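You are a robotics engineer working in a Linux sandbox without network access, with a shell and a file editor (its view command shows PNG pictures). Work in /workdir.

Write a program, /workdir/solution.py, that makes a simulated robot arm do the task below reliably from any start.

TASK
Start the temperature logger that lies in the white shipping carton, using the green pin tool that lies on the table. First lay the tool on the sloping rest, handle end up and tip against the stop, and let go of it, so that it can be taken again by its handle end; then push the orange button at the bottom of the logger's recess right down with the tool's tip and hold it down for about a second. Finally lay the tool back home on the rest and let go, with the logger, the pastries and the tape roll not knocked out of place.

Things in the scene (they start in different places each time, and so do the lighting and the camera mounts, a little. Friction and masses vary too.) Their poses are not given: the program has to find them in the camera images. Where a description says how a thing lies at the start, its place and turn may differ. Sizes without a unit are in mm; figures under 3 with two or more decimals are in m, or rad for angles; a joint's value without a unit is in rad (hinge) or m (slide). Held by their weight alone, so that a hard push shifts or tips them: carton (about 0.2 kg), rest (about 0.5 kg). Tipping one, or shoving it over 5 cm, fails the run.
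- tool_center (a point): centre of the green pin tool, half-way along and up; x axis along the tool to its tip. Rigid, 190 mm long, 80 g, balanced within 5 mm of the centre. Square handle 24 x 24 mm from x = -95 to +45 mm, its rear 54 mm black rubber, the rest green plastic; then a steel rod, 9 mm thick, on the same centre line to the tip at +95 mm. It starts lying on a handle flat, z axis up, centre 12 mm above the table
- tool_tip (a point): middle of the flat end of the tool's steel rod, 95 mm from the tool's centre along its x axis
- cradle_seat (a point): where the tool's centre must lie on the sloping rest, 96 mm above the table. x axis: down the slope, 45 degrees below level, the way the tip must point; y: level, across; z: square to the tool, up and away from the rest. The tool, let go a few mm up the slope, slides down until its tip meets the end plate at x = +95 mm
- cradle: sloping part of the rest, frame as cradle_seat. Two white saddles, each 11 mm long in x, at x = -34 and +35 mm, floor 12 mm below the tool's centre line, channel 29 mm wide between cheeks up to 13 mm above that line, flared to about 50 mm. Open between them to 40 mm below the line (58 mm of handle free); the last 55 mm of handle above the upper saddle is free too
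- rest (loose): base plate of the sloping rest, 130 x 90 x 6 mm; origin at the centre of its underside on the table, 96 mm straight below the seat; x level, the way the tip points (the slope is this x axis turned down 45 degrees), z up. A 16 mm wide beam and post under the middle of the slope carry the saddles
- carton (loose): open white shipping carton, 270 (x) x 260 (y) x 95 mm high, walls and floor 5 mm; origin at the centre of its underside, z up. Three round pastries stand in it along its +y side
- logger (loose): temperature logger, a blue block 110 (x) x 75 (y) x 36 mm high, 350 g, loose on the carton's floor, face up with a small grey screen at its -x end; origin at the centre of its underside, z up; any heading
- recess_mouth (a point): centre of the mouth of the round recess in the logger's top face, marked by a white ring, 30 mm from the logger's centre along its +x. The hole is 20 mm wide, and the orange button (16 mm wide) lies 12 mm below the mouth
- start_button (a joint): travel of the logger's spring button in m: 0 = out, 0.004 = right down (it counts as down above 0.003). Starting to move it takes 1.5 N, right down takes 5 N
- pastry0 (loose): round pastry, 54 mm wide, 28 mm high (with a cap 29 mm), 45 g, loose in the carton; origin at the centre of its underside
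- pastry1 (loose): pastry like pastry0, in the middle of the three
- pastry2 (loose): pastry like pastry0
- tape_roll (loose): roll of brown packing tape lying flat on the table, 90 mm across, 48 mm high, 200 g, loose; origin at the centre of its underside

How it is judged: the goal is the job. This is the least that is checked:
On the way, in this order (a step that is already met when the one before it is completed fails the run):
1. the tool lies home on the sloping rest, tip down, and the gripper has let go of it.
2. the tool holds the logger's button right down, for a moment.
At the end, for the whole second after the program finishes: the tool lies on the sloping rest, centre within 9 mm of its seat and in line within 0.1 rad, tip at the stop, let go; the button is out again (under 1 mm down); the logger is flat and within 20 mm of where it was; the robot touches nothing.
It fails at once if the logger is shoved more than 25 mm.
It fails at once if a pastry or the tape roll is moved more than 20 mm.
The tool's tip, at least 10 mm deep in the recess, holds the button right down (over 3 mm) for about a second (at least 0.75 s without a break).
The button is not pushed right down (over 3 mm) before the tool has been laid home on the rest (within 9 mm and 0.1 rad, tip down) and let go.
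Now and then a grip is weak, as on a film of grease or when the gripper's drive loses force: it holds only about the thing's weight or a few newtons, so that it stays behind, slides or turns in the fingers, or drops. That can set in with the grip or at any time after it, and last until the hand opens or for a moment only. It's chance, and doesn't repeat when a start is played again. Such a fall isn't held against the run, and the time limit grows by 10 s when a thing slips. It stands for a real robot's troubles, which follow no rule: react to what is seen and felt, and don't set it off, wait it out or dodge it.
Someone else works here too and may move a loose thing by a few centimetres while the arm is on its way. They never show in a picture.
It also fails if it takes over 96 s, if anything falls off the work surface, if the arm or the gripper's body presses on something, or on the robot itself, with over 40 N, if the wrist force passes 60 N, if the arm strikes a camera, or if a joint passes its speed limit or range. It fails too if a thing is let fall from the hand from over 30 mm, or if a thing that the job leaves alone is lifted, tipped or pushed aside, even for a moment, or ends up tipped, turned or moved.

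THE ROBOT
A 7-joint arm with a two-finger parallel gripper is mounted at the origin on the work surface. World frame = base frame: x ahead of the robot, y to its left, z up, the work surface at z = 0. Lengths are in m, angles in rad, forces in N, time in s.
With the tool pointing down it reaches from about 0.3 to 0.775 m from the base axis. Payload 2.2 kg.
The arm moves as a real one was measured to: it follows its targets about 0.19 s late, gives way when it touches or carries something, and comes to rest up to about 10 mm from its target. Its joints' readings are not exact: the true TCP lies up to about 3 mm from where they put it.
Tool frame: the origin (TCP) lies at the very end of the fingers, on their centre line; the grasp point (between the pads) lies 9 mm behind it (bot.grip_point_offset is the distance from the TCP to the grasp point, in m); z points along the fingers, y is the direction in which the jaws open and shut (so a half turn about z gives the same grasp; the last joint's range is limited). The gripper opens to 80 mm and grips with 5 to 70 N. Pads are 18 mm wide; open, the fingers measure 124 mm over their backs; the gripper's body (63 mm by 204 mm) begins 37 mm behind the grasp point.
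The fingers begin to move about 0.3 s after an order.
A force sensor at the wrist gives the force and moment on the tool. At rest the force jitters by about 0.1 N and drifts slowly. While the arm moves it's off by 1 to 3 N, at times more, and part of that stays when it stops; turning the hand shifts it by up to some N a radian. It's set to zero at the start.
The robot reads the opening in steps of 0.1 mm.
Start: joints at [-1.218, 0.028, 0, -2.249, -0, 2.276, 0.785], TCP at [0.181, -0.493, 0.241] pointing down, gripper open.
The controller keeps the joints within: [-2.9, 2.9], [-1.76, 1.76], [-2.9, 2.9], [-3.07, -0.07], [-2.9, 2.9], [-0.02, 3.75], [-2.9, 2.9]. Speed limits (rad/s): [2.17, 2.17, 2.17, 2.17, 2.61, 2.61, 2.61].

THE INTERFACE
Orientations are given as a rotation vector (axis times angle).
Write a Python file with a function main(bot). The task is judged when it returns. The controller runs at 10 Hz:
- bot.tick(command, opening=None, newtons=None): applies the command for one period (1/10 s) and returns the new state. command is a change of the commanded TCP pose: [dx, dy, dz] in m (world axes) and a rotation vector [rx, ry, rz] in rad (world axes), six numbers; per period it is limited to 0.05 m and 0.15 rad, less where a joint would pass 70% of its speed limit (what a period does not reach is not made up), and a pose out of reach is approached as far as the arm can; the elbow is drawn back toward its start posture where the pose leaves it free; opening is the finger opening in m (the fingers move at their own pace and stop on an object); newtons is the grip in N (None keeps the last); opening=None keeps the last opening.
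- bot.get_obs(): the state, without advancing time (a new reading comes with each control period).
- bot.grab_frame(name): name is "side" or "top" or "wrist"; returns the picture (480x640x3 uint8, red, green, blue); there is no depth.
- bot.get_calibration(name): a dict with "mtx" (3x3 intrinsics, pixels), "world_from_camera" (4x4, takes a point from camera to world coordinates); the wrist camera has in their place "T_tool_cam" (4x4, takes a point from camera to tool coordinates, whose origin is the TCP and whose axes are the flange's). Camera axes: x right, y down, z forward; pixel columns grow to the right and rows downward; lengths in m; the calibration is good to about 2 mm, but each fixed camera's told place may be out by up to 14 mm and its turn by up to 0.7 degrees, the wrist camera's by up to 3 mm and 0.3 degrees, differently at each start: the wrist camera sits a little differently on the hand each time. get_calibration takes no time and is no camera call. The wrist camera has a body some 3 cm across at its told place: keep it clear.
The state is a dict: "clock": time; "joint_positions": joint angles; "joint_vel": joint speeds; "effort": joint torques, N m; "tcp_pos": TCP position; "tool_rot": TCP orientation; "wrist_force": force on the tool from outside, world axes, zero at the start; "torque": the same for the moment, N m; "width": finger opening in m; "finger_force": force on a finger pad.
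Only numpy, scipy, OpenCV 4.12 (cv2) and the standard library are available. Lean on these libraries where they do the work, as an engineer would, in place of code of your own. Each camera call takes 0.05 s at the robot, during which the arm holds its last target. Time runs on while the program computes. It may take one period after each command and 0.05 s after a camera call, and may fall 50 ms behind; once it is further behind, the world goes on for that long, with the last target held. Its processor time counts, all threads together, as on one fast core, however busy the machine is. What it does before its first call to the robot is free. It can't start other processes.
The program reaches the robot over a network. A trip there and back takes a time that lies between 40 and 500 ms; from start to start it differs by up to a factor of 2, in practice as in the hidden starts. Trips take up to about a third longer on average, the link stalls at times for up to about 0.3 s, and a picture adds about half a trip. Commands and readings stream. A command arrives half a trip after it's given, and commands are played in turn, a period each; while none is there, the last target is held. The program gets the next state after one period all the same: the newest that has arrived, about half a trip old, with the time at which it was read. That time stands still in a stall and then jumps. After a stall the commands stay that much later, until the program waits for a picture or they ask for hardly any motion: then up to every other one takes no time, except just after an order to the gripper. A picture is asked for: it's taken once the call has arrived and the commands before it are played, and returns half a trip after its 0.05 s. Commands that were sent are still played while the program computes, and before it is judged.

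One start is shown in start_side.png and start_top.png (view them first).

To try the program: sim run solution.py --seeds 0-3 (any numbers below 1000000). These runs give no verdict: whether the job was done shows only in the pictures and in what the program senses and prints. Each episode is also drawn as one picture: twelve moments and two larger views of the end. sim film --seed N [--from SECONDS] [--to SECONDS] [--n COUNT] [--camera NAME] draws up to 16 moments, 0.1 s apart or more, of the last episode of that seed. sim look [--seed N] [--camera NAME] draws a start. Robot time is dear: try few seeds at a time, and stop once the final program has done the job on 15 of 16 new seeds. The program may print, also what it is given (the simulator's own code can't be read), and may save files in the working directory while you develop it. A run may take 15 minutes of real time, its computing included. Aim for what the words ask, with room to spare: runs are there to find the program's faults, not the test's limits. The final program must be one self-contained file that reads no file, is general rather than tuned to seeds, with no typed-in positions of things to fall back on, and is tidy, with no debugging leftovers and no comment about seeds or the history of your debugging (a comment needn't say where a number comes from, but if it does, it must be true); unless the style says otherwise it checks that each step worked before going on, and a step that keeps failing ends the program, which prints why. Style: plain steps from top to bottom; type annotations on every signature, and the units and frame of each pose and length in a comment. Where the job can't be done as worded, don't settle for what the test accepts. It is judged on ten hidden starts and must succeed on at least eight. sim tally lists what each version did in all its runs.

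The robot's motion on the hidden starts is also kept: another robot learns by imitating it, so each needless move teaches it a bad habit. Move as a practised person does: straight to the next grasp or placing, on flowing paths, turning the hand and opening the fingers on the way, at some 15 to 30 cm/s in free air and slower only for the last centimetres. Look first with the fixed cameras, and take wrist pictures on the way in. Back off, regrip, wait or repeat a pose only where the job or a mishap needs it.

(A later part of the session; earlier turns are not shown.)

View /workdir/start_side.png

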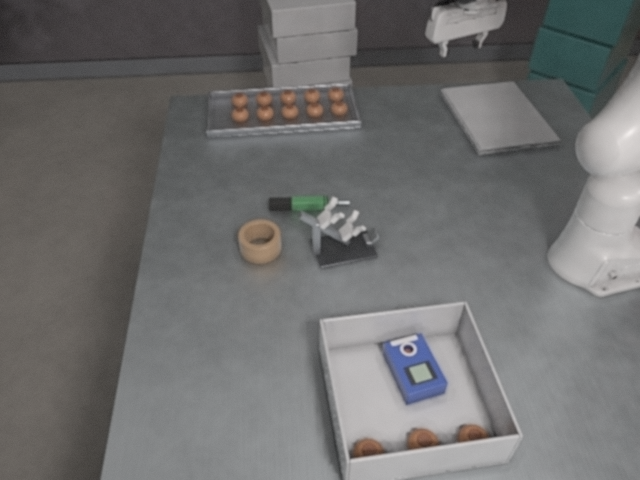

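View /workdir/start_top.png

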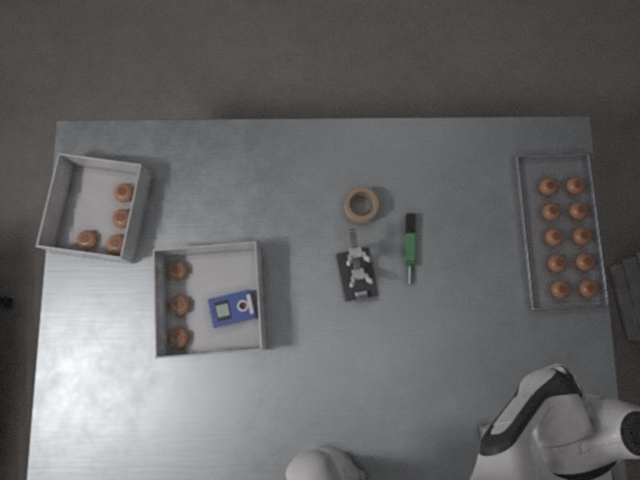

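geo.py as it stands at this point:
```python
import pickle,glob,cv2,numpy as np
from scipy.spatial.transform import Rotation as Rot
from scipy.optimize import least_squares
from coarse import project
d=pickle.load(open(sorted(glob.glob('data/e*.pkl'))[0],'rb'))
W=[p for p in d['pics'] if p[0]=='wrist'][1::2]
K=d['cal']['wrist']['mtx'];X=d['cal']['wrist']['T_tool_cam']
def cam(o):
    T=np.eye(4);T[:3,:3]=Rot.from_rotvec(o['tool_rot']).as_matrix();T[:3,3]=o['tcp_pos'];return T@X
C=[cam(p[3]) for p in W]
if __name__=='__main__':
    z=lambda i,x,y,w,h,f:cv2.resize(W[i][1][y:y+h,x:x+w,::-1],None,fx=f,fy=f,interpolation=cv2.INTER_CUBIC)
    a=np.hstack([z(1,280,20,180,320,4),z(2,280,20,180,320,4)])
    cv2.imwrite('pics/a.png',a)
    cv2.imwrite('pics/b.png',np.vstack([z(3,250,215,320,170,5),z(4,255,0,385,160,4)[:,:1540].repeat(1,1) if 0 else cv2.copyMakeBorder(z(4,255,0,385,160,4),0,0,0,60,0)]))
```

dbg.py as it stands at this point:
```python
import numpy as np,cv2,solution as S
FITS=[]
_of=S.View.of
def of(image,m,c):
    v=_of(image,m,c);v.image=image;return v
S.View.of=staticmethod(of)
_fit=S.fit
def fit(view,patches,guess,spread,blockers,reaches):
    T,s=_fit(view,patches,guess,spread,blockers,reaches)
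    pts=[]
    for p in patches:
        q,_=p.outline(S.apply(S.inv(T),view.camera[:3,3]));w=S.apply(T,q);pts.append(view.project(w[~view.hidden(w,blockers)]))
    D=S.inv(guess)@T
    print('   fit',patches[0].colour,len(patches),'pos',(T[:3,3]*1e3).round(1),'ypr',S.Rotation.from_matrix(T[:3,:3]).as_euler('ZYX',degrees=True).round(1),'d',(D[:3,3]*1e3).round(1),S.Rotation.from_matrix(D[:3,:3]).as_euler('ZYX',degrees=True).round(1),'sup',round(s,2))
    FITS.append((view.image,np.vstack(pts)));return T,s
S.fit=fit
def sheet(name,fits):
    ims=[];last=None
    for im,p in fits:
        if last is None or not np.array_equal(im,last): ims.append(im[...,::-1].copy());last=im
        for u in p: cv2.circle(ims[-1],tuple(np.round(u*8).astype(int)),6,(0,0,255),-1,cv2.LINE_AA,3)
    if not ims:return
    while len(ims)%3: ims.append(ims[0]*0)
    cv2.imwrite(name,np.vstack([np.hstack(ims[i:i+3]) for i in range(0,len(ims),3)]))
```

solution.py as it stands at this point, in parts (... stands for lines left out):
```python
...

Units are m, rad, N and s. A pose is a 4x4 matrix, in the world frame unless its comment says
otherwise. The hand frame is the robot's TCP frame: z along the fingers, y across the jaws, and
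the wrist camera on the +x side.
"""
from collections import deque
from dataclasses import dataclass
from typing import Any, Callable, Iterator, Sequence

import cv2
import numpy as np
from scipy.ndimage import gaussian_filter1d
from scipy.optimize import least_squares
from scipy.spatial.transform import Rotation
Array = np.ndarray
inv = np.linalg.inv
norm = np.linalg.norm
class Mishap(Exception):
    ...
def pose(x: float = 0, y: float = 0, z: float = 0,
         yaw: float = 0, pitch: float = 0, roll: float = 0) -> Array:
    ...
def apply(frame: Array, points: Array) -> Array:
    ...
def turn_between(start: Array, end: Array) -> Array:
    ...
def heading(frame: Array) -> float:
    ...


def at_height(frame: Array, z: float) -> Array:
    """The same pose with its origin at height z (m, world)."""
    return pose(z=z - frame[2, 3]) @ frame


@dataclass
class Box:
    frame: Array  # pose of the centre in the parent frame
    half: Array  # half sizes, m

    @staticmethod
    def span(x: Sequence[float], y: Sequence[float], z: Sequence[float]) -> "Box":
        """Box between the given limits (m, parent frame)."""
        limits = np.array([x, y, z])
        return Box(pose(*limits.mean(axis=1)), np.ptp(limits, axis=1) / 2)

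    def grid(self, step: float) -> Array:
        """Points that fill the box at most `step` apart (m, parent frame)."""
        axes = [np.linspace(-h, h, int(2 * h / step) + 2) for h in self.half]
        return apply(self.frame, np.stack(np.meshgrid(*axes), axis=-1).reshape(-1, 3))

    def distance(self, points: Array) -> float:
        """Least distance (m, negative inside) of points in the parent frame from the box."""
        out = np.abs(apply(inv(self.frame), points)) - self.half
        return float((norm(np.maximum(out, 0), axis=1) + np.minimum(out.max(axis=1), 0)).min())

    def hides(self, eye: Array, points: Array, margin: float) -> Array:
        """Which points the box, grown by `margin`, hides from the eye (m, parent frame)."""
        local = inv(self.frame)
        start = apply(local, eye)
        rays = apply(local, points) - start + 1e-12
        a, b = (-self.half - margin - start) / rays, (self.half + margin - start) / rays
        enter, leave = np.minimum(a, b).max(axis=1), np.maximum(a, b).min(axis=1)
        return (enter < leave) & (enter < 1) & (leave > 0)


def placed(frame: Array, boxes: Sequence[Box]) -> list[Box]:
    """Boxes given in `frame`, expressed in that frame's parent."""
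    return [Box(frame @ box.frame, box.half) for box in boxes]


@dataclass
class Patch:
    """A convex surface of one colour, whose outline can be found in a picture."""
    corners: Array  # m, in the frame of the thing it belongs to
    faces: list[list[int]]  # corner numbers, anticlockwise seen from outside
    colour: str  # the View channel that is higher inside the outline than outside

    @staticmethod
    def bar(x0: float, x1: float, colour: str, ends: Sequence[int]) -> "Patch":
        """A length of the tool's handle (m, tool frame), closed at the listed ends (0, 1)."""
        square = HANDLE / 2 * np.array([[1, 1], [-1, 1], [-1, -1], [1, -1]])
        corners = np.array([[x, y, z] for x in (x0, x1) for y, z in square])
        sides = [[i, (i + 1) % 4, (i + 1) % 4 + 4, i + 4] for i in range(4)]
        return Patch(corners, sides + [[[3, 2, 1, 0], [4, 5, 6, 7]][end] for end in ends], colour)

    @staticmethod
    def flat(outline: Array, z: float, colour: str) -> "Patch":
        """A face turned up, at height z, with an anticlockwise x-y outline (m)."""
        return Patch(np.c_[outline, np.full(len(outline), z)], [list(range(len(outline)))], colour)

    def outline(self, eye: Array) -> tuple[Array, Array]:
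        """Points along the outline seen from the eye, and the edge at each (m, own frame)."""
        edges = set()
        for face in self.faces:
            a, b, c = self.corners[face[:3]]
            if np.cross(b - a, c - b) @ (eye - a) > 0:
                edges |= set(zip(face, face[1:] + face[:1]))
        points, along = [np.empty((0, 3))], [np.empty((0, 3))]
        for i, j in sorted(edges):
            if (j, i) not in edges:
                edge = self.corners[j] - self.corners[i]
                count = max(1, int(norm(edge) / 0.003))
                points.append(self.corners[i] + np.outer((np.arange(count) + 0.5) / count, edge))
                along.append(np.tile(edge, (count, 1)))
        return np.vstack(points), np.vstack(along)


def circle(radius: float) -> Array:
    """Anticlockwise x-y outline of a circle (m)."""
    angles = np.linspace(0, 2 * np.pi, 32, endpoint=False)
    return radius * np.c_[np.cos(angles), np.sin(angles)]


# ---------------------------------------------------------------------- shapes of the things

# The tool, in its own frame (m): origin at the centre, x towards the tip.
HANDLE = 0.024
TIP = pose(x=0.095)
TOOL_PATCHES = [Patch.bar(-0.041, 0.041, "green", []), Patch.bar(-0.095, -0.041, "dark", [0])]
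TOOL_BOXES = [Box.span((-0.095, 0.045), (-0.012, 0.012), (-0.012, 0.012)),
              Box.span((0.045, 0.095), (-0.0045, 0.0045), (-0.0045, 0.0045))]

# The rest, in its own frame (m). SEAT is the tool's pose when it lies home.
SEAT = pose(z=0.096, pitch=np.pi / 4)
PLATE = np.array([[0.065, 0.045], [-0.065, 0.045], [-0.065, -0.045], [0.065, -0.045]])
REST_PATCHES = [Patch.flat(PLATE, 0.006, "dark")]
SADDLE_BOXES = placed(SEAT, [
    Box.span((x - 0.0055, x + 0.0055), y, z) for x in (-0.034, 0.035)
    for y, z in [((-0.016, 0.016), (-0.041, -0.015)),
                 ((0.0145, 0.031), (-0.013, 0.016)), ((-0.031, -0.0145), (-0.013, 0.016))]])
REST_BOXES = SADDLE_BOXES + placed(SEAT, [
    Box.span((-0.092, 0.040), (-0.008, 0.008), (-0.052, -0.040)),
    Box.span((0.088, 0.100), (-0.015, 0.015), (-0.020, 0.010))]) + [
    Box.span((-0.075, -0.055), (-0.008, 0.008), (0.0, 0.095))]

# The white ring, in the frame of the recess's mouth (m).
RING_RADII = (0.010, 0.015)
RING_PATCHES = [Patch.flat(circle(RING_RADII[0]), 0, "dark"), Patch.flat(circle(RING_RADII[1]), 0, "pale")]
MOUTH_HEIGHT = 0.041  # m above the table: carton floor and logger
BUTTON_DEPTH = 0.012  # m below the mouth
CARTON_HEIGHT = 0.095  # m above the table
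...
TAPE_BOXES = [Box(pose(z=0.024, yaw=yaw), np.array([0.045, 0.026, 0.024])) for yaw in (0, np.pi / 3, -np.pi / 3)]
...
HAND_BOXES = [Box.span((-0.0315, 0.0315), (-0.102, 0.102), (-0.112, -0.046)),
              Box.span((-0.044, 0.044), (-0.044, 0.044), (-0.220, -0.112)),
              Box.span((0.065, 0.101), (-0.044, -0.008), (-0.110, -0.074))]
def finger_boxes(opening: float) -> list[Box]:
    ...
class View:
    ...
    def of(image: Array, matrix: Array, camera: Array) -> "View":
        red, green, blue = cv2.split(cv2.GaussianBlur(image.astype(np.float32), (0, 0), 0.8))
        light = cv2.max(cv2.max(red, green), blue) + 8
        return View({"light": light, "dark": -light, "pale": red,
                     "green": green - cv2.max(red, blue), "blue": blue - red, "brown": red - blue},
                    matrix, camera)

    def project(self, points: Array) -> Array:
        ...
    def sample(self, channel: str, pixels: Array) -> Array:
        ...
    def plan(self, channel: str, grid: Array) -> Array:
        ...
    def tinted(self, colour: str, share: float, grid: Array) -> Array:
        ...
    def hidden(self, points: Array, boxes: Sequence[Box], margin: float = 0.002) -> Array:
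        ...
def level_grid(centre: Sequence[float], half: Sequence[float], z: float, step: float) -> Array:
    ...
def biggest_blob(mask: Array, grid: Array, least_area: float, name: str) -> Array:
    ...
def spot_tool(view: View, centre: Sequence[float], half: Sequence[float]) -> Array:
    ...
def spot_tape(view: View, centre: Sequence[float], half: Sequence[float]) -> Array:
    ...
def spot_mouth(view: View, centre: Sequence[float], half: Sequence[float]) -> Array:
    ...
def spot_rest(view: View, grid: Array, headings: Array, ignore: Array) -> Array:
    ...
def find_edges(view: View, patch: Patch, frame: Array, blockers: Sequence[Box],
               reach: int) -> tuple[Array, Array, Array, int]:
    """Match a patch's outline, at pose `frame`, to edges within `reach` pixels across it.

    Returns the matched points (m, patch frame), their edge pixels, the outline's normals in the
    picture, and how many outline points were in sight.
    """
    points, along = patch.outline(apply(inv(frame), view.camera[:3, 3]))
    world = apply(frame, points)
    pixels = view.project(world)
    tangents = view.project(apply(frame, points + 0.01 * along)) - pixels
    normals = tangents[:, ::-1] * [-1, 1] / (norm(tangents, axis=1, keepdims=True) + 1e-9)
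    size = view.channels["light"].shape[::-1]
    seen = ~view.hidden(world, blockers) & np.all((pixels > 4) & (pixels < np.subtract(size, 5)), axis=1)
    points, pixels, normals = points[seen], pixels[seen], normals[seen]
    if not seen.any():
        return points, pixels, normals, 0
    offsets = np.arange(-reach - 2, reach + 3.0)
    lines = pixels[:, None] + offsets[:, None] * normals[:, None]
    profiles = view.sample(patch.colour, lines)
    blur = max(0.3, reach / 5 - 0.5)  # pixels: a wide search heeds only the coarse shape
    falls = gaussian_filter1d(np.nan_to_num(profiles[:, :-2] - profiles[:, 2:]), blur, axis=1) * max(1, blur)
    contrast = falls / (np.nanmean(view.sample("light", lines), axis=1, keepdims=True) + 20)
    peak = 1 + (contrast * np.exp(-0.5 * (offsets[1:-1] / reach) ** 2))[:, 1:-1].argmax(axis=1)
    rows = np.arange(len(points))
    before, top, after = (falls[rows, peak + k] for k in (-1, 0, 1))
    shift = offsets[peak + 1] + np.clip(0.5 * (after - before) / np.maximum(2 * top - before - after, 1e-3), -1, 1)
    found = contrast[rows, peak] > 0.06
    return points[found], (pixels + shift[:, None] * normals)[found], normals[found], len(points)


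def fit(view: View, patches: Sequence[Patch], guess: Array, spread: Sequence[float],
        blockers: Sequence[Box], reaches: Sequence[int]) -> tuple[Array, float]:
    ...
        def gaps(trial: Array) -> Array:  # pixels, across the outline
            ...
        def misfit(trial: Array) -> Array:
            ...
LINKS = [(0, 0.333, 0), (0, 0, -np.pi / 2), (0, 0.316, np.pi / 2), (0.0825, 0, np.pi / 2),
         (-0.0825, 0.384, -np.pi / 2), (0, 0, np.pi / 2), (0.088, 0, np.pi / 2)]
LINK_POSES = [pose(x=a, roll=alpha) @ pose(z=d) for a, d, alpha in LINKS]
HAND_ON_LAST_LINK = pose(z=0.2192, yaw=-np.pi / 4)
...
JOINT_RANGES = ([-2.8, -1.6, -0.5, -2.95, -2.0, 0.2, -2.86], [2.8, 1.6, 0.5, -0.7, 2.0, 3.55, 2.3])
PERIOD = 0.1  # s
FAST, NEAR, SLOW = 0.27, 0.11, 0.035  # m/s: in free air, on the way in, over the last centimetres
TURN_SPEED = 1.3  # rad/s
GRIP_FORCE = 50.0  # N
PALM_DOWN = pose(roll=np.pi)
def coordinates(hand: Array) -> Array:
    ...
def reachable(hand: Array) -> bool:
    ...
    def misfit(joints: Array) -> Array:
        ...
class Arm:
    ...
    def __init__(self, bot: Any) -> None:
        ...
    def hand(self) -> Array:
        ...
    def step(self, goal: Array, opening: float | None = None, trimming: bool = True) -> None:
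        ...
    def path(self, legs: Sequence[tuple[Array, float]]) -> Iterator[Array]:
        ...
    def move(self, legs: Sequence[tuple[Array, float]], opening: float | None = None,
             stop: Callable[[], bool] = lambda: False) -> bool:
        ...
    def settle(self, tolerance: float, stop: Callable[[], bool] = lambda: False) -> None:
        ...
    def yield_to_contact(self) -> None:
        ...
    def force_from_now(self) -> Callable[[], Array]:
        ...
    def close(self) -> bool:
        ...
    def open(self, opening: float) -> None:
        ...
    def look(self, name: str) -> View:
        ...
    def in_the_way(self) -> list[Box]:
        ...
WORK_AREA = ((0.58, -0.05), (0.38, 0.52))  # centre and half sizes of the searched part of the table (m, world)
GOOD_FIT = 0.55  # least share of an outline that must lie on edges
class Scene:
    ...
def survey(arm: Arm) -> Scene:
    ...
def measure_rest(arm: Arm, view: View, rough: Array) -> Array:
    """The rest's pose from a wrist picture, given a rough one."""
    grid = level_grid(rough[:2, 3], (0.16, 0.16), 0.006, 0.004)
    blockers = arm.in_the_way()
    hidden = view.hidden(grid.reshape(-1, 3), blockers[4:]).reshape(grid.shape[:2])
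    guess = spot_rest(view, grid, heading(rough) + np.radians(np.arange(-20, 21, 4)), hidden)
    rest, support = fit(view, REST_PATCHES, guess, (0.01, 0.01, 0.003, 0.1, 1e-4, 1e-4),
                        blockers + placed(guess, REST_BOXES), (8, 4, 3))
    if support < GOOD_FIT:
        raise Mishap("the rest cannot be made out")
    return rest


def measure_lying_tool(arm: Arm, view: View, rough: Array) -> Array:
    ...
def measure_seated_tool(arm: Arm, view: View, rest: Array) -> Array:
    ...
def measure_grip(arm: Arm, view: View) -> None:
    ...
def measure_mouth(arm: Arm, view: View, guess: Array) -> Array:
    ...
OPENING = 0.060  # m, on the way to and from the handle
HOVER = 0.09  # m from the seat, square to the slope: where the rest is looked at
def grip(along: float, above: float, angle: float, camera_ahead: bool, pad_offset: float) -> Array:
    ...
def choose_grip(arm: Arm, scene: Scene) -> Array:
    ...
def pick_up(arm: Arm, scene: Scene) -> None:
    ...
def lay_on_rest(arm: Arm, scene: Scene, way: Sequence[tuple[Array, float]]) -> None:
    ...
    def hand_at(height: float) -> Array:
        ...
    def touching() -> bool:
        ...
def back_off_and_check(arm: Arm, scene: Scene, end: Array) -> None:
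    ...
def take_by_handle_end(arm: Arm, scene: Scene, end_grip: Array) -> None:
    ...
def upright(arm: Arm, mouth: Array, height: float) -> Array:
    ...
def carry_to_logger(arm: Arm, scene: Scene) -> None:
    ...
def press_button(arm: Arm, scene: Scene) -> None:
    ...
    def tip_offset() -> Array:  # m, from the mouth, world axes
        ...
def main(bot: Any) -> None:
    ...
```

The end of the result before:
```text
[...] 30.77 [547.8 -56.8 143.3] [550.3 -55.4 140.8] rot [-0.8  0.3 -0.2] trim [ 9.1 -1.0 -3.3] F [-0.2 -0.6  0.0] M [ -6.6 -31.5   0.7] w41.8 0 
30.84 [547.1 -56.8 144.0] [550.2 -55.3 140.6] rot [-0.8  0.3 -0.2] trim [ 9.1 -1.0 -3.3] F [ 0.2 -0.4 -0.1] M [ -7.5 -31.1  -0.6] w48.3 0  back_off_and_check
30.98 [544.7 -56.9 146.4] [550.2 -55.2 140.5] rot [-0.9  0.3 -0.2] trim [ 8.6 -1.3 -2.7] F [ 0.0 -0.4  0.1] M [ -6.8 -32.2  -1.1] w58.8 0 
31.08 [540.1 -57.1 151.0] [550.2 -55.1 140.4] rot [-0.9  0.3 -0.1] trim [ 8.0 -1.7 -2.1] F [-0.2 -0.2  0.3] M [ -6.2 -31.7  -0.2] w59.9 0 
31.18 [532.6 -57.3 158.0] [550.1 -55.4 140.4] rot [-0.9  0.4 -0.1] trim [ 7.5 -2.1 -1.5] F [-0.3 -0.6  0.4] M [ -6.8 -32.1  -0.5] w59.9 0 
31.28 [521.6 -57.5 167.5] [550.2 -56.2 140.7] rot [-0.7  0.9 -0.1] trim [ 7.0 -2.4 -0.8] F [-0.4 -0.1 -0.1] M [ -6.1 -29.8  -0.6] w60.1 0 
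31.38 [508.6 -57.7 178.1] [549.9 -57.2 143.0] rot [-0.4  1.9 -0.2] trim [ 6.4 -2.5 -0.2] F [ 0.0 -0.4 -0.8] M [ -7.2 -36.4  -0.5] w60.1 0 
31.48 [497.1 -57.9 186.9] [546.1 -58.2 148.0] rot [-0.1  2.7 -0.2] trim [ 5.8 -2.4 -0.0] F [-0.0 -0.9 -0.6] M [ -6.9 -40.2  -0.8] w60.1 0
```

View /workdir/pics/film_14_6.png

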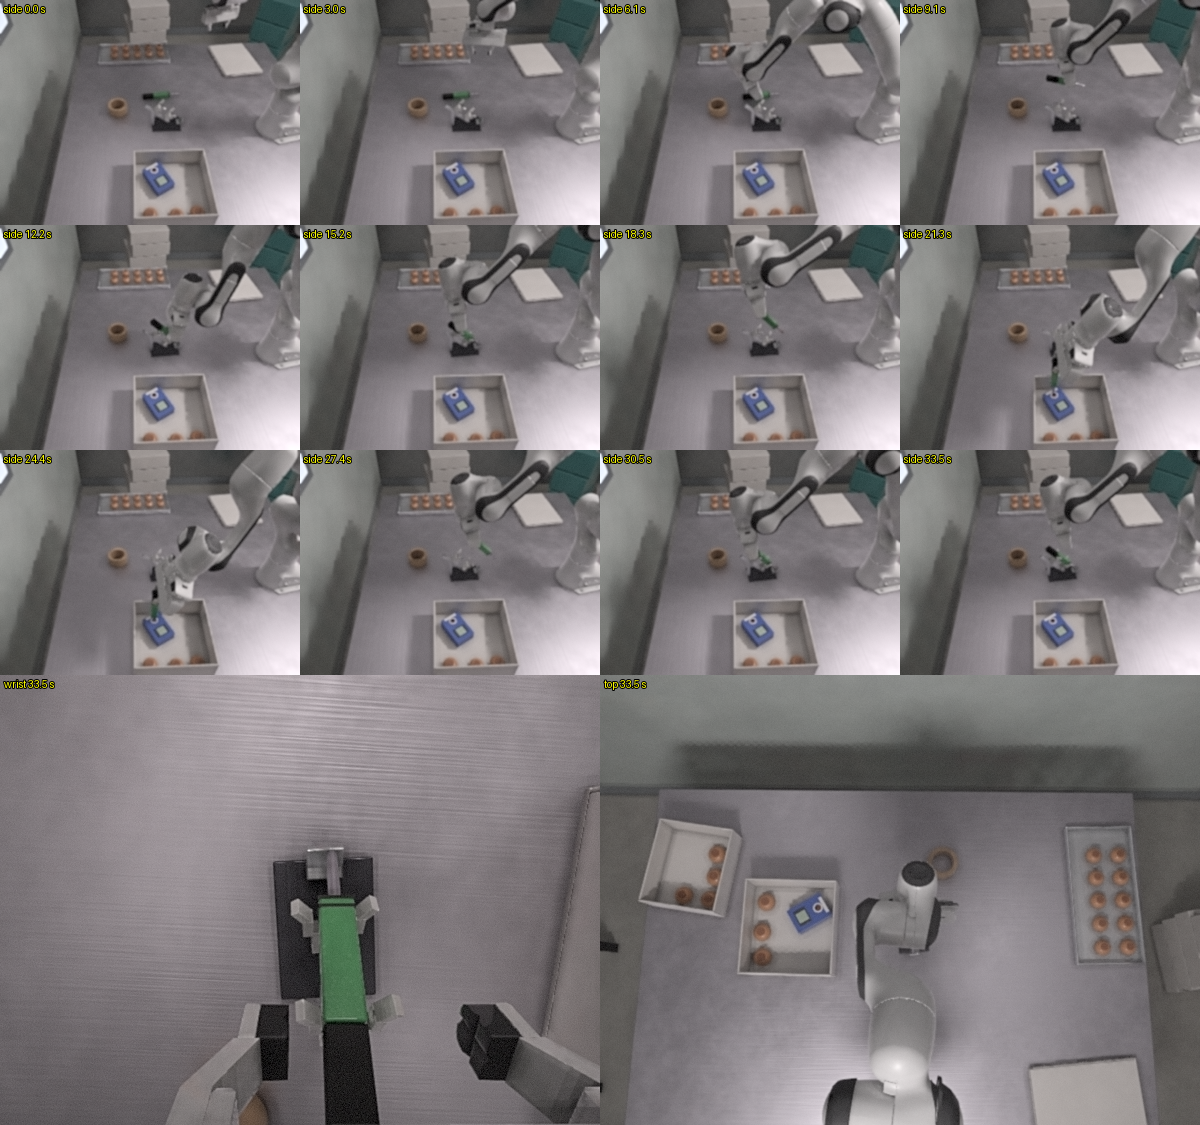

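```bash
cd /workdir; python3 - <<'E'
import pickle,glob,cv2,numpy as np
d=pickle.load(open(sorted(glob.glob('data/r*.pkl'))[-1],'rb'));F=d['extra'][2]
def z(idx,x,y,w,h,f):
    im=cv2.resize(F[idx[0]][0][y:y+h,x:x+w,::-1],None,fx=f,fy=f,interpolation=cv2.INTER_CUBIC)
    im=(255*(im/255.)**.7).astype(np.uint8)
    for i in idx:
        for u in F[i][1]: cv2.circle(im,tuple(np.round((u-[x,y]+.5)*f-.5).astype(int)),2,(0,0,255),-1)
    return im
cv2.imwrite('pics/a.png',np.hstack([z([1,2],285,100,180,300,4),z([9,10],290,80,190,300,4)]))
E
```

View /workdir/pics/a.png

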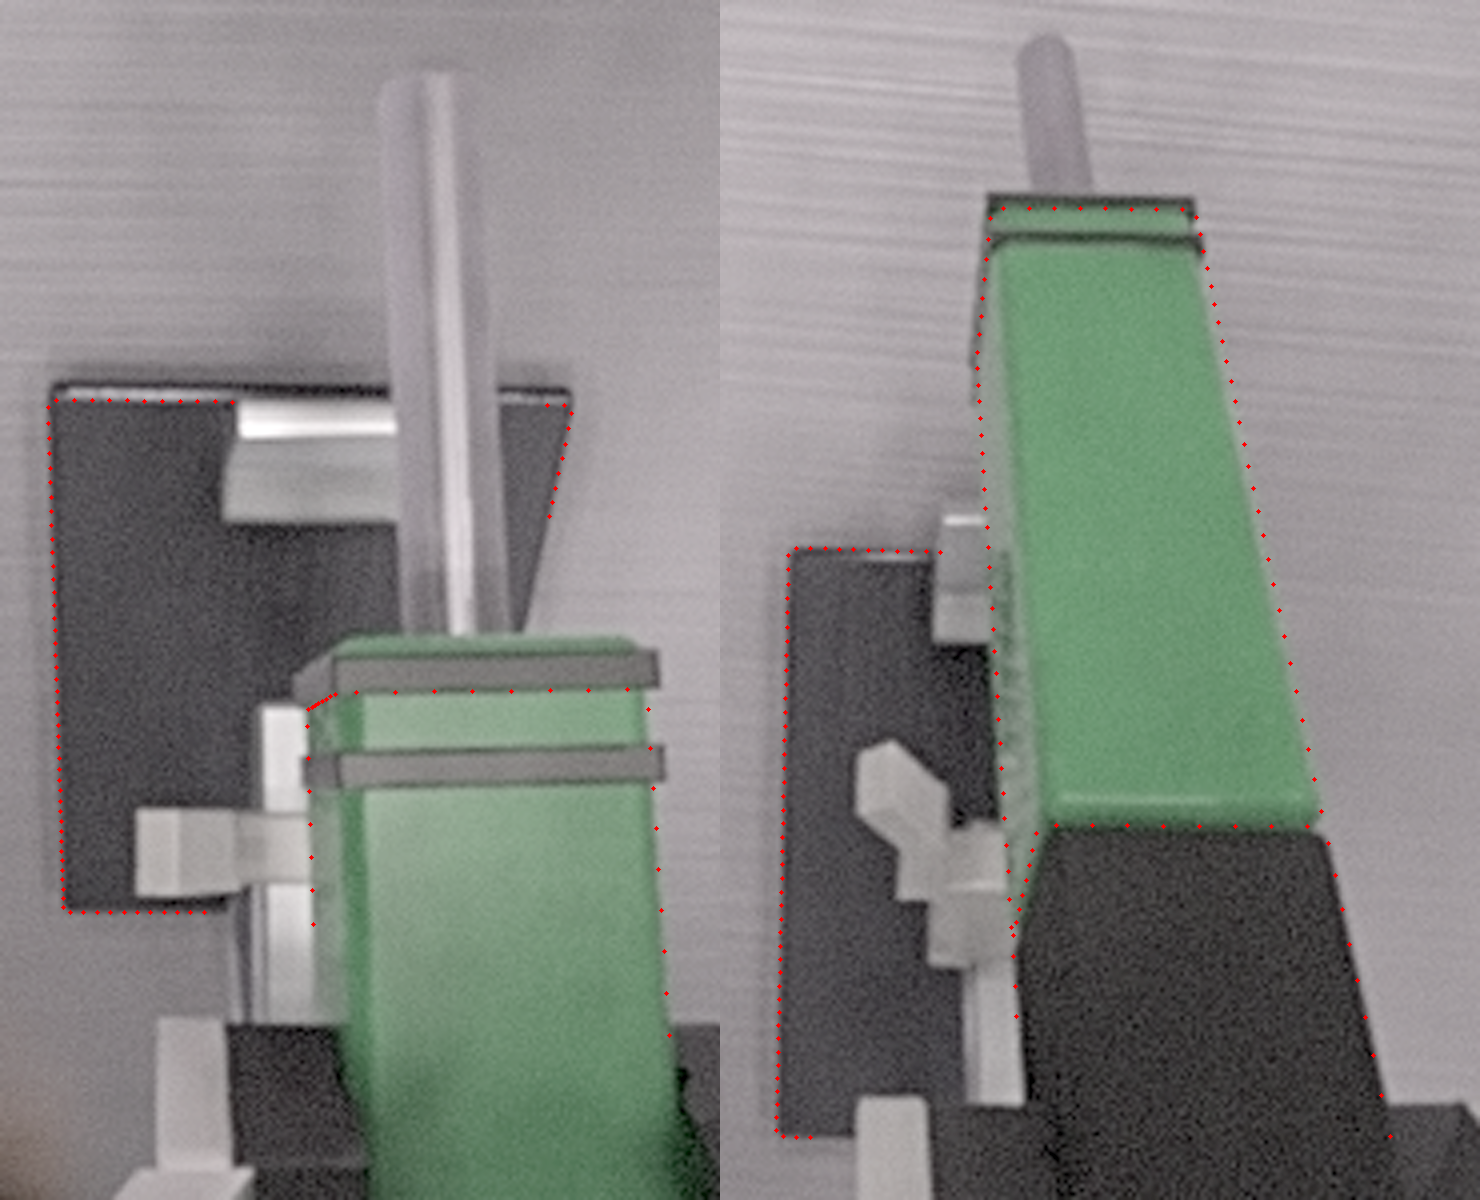

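```bash
cd /workdir; python3 - <<'E'
s=open('solution.py').read()
a=s.index('@dataclass\nclass Patch');b=s.index('    def outline(self')
s=s[:a]+'''@dataclass
class Patch:
    """A convex surface of one colour, whose outline can be found in a picture."""
    corners: Array  # m, in the frame of the thing it belongs to
    faces: list[list[int]]  # corner numbers, anticlockwise seen from outside
    colour: str  # the View channel that is higher inside the outline, or "steel" for either way
    covers: Sequence[Box] = ()  # other parts of the same thing that can hide it

    @staticmethod
    def bar(section: Array, x0: float, x1: float, colour: str, ends: Sequence[int] = ()) -> "Patch":
        """An anticlockwise y-z section (m) drawn out from x0 to x1, closed at the listed ends (0, 1)."""
        n = len(section)
        corners = np.array([[x, y, z] for x in (x0, x1) for y, z in section])
        sides = [[i, (i + 1) % n, (i + 1) % n + n, i + n] for i in range(n)]
        caps = [list(range(n))[::-1], list(range(n, 2 * n))]
        return Patch(corners, sides + [caps[end] for end in ends], colour)

    @staticmethod
    def flat(outline: Array, z: float, colour: str, covers: Sequence[Box] = ()) -> "Patch":
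        """A face turned up, at height z, with an anticlockwise x-y outline (m)."""
        corners = np.c_[outline, np.full(len(outline), z)]
        return Patch(corners, [list(range(len(outline)))], colour, covers)

    def moved(self, frame: Array) -> "Patch":
        """The patch given in `frame`, expressed in that frame's parent."""
        return Patch(apply(frame, self.corners), self.faces, self.colour, placed(frame, self.covers))

'''+s[b:]
a=s.index('        edges = set()');b=s.index('def circle')
s=s[:a]+'''        a, b, c = self.corners[[face[:3] for face in self.faces]].transpose(1, 0, 2)
        facing = (np.cross(b - a, c - b) * (eye - a)).sum(axis=1) > 0
        edges = {edge for face in compress(self.faces, facing) for edge in zip(face, face[1:] + face[:1])}
        points, along = [np.empty((0, 3))], [np.empty((0, 3))]
        for i, j in sorted(edges):
            if (j, i) not in edges:
                edge = self.corners[j] - self.corners[i]
                count = round(norm(edge) / 0.003)
                points.append(self.corners[i] + np.outer((np.arange(count) + 0.5) / max(count, 1), edge))
                along.append(np.tile(edge, (count, 1)))
        return np.vstack(points), np.vstack(along)


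'''+s[b:]
s=s.replace("from typing import","from itertools import compress\nfrom typing import")
s=s.replace('''def circle(radius: float) -> Array:
    """Anticlockwise x-y outline of a circle (m)."""
    angles = np.linspace(0, 2 * np.pi, 32, endpoint=False)
    return radius * np.c_[np.cos(angles), np.sin(angles)]
''','''def circle(radius: float, count: int = 32) -> Array:
    """Anticlockwise outline of a circle (m)."""
    angles = (np.arange(count) + 0.5) * 2 * np.pi / count
    return radius * np.c_[np.cos(angles), np.sin(angles)]


def rectangle(length: float, width: float) -> Array:
    """Anticlockwise outline of a rectangle (m)."""
    return np.array([[1, 1], [-1, 1], [-1, -1], [1, -1]]) * [length / 2, width / 2]


def rounded_square(side: float, radius: float) -> Array:
    """Anticlockwise outline of a square with rounded corners (m)."""
    inner = side - 2 * radius
    return np.repeat(rectangle(inner, inner), 4, axis=0) + circle(radius, 16)
''')
a=s.index('TOOL_PATCHES = ');b=s.index('TOOL_BOXES = ')
s=s[:a]+'''SECTION = rounded_square(HANDLE, 0.002)
TOOL_PATCHES = [Patch.bar(SECTION, -0.041, 0.041, "green"),  # up to the dark band at its front
                Patch.bar(SECTION, -0.095, -0.041, "dark", [0]),
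                Patch.bar(circle(0.0045, 16), 0.060, 0.095, "steel", [1])]
'''+s[b:]
s=s.replace('''PLATE = np.array([[0.065, 0.045], [-0.065, 0.045], [-0.065, -0.045], [0.065, -0.045]])
REST_PATCHES = [Patch.flat(PLATE, 0.006, "dark")]
''','''PLATE = rectangle(0.130, 0.090)
''')
s=s.replace('''(0.0, 0.095))]
''','''(0.0, 0.095))]
FLARE = Patch.bar(rectangle(0.006, 0.018), -0.0055, 0.0055, "light", [0, 1])
REST_PATCHES = [Patch.flat(PLATE, 0.006, "dark", REST_BOXES)] + [
    FLARE.moved(SEAT @ pose(x, side * 0.022, 0.007, roll=-side * 0.6)) for x in (-0.034, 0.035) for side in (-1, 1)]
''')
s=s.replace("seen = ~view.hidden(world, blockers) & np.all((pixels > 4) & (pixels < np.subtract(size, 5)), axis=1)",
"seen = np.all((pixels > 4) & (pixels < np.subtract(size, 5)), axis=1)\n    seen &= ~view.hidden(world, [*blockers, *placed(frame, patch.covers)])")
s=s.replace("""    offsets = np.arange(-reach - 2""","""    if patch.colour == "steel":  # it mirrors its surroundings, so only edges close by are trusted
        reach = min(reach, 4)
    offsets = np.arange(-reach - 2""")
s=s.replace("""    contrast = falls / (np""","""    if patch.colour == "steel":
        falls = np.abs(falls)
    contrast = falls / (np""")
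s=s.replace('"dark": -light, "pale": red,','"dark": -light, "steel": light, "pale": red,')
s=s.replace("""(0.01, 0.01, 0.003, 0.1, 1e-4, 1e-4),
                        blockers + placed(guess, REST_BOXES), (8, 4, 3))""","""(0.01, 0.01, 0.003, 0.1, 0.008, 0.008), blockers, (8, 4, 3))""")
open('solution.py','w').write(s)
s=open('dbg.py').read()
s=s.replace("view.hidden(w,blockers)","view.hidden(w,[*blockers,*S.placed(T,p.covers)])")
open('dbg.py','w').write(s)
E
cat > cal1.py <<'E'
from geo import *
import solution as S
np.set_printoptions(precision=2,suppress=True,linewidth=200)
def patches(g):
    F=S.Patch.bar(S.rectangle(g[0],g[1]),-g[5]/2,g[5]/2,'light',[0,1])
    return [S.REST_PATCHES[0]]+[F.moved(S.SEAT@S.pose(x,sd*g[2],g[3],roll=-sd*g[4]*100)) for x in(-.034,.035) for sd in(-1,1)]
g=np.array([.006,.018,.022,.007,.006,.011]);V=[S.View.of(W[i][1],K,C[i]) for i in(1,2,3,4,5)]
T=[S.fit(v,S.REST_PATCHES[:1],S.pose(.487,-.052,0,3.12),(.01,.01,.003,.1,1e-4,1e-4),[],(8,4,3))[0] for v in V]
for it,reach in enumerate((5,4,3,3,3,2)):
    P=patches(g);M=[]
    for v,t in zip(V,T):
        m=[]
        for k,p in enumerate(P):
            q,u,n,_=S.find_edges(v,p,t,[],reach)
            A=np.c_[p.corners,np.ones(len(p.corners))];w=np.c_[q,np.ones(len(q))]@np.linalg.pinv(A);m.append((k,w,u,n))
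        M.append(m)
    def res(x):
        P=patches(x[:6]);r=[]
        for i,(v,t,m) in enumerate(zip(V,T,M)):
            t=t@S.pose(*x[6+6*i:12+6*i])
            r+=[((v.project(S.apply(t,w@P[k].corners))-u)*n).sum(1) for k,w,u,n in m]+[x[9+6*i:12+6*i][1:]/.005]
        return np.concatenate(r)
    r=least_squares(res,np.r_[g,np.zeros(30)],loss='cauchy',f_scale=.5,x_scale=1e-3);g=r.x[:6];T=[t@S.pose(*r.x[6+6*i:12+6*i]) for i,t in enumerate(T)]
    print(g*1e3,np.median(abs(r.fun)))
for t in T: print(t[:3,3]*1e3,(t@S.SEAT)[:3,3]*1e3,Rot.from_matrix(t[:3,:3]).as_euler('ZYX',degrees=True))
ims=[]
for i,(x,y) in [(0,(280,70)),(1,(290,70))]:
    im=cv2.resize(W[i+1][1][y:y+180,x:x+170,::-1],None,fx=5,fy=5,interpolation=cv2.INTER_CUBIC)
    for p in patches(g):
        for u in V[i].project(S.apply(T[i],p.outline(S.apply(S.inv(T[i]),V[i].camera[:3,3]))[0])): cv2.circle(im,tuple(np.round((u-[x,y]+.5)*5-.5).astype(int)),2,(0,0,255),-1)
    ims.append(im)
cv2.imwrite('pics/a.png',np.hstack(ims))
E
python3 cal1.py
cat > cal2.py <<'E'
import pickle,glob,numpy as np,solution as S
np.set_printoptions(precision=1,suppress=True,linewidth=200)
d=pickle.load(open(sorted(glob.glob('data/r*.pkl'))[0],'rb'));W=[p for p in d['pics'] if p[0]=='wrist'];X=d['cal']['wrist']['T_tool_cam']
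for r,side in [(.0005,.024),(.002,.024),(.003,.024),(.004,.024)]:
  for rod in(2,3):
    sec=S.rounded_square(side,r);P=[S.Patch.bar(sec,-.041,.041,'green'),S.Patch.bar(sec,-.095,-.041,'dark',[0]),S.TOOL_PATCHES[2]][:rod];print(r,rod)
    for i,g in [(1,S.grip(.005,.005,1.04,True,.0088))]+[(i,S.grip(-.07,0,.51,True,.0088)) for i in(3,4,5)]:
        v=S.View.of(W[i][1],d['cal']['wrist']['mtx'],X);h,s=S.fit(v,P,S.inv(g),(0.01, 0.002, 0.005, 0.003, 0.1, 0.005),S.finger_boxes(.0236),(24,12,6,3))
        print('   ',(S.inv(h)@[0,0,-.0088,1])[:3]*1e3,np.degrees(np.arctan2(h[0,0],h[2,0])).round(1),(h@S.TIP)[:3,3]*1e3,round(s,2))
E
python3 cal2.py
```

View /workdir/pics/a.png

```text
[ 6.44 17.16 22.02  7.82  5.93 10.49] 0.15469669267352984
[ 6.43 17.1  22.07  7.86  5.99 10.68] 0.12914769565902218
[ 6.41 17.02 22.09  7.88  6.01 10.73] 0.1256391395919776
[ 6.41 17.01 22.09  7.88  6.01 10.76] 0.12432048587793633
[ 6.41 17.02 22.09  7.89  6.   10.76] 0.12419935081497854
[ 6.39 17.01 22.1   7.82  6.01 10.77] 0.12032773875667044
[486.23 -51.56  -1.18] [486.8  -50.42  94.81] [178.64  -0.32   0.69]
[486.99 -53.68  -1.79] [486.76 -51.59  94.18] [178.65   0.16   1.24]
[484.39 -52.31  -0.41] [485.95 -51.39  95.57] [178.63  -0.92   0.57]
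[488.03 -51.05  -2.  ] [489.27 -49.9   93.99] [178.68  -0.72   0.7 ]
[489.12 -52.11  -1.12] [489.26 -51.54  94.88] [178.68  -0.07   0.34]
0.0005 2
    [ 4.5 -0.   5.9] 58.9 [74.5 -0.  43. ] 0.75
    [-72.7   1.7   1.3] 32.9 [ 90.1   1.7 132.7] 0.61
    [-72.4   1.6   1.1] 33.1 [ 90.4   1.6 132. ] 0.61
    [-71.9   1.1   0.8] 32.7 [ 89.5   1.  132.1] 0.63
0.0005 3
    [ 4.9 -1.3  2.2] 58.7 [75.8 -1.4 39.9] 0.46
    [-72.4   1.7   0.6] 32.1 [ 88.4   1.8 133.4] 0.56
    [-72.7   1.8   1.7] 33.2 [ 90.4   1.9 132.4] 0.6
    [-72.4   1.5   1.5] 32.0 [ 87.4   1.6 134. ] 0.64
0.002 2
    [4.5 0.1 5.3] 59.6 [75.4  0.1 41.5] 0.72
    [-71.9   1.6  -0.5] 32.4 [ 89.9   1.7 131.8] 0.58
    [-71.5   1.5  -0.6] 32.7 [ 90.4   1.6 131. ] 0.63
    [-71.1   1.   -0.9] 32.2 [ 89.4   1.  131.2] 0.65
0.002 3
    [ 5.1 -1.4  0.4] 57.8 [75.9 -1.5 39.4] 0.49
    [-71.4   1.4  -1.5] 31.8 [ 88.9   1.6 131.9] 0.55
    [-71.8   1.7  -0.1] 32.8 [ 90.4   1.8 131.4] 0.6
    [-71.2   1.3  -0.7] 31.5 [ 87.4   1.5 132.6] 0.65
0.003 2
    [4.5 0.2 4.8] 59.7 [75.8  0.2 41. ] 0.7
    [-71.3   1.5  -1.6] 32.2 [ 90.    1.7 131.1] 0.58
    [-71.    1.6  -1.5] 32.4 [ 90.2   1.7 130.6] 0.6
    [-70.6   1.1  -1.8] 32.0 [ 89.3   1.1 130.7] 0.64
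0.003 3
    [ 5.3 -1.5 -0.9] 57.2 [75.9 -1.6 39. ] 0.47
    [-71.    1.4  -2.7] 31.2 [ 88.3   1.6 131.8] 0.54
    [-71.    1.5  -1.5] 32.4 [ 90.2   1.7 130.6] 0.58
    [-70.6   1.2  -2. ] 31.2 [ 87.4   1.4 131.9] 0.62
0.004 2
    [4.5 0.3 4.3] 60.0 [76.2  0.3 40.2] 0.76
    [-70.8   1.4  -2.8] 32.0 [ 90.2   1.6 130.4] 0.54
    [-70.3   1.2  -2.9] 32.6 [ 91.4   1.4 128.9] 0.58
    [-70.1   1.   -2.9] 31.7 [ 89.3   1.1 130.1] 0.65
0.004 3
    [ 5.5 -1.6 -1.9] 56.7 [75.9 -1.7 38.7] 0.53
    [-70.6   1.4  -3.4] 31.4 [ 89.    1.6 130.8] 0.53
    [-70.6   1.5  -2.4] 32.2 [ 90.3   1.8 130. ] 0.59
    [-69.6   0.8  -3.9] 31.0 [ 88.    1.1 130.3] 0.67
```

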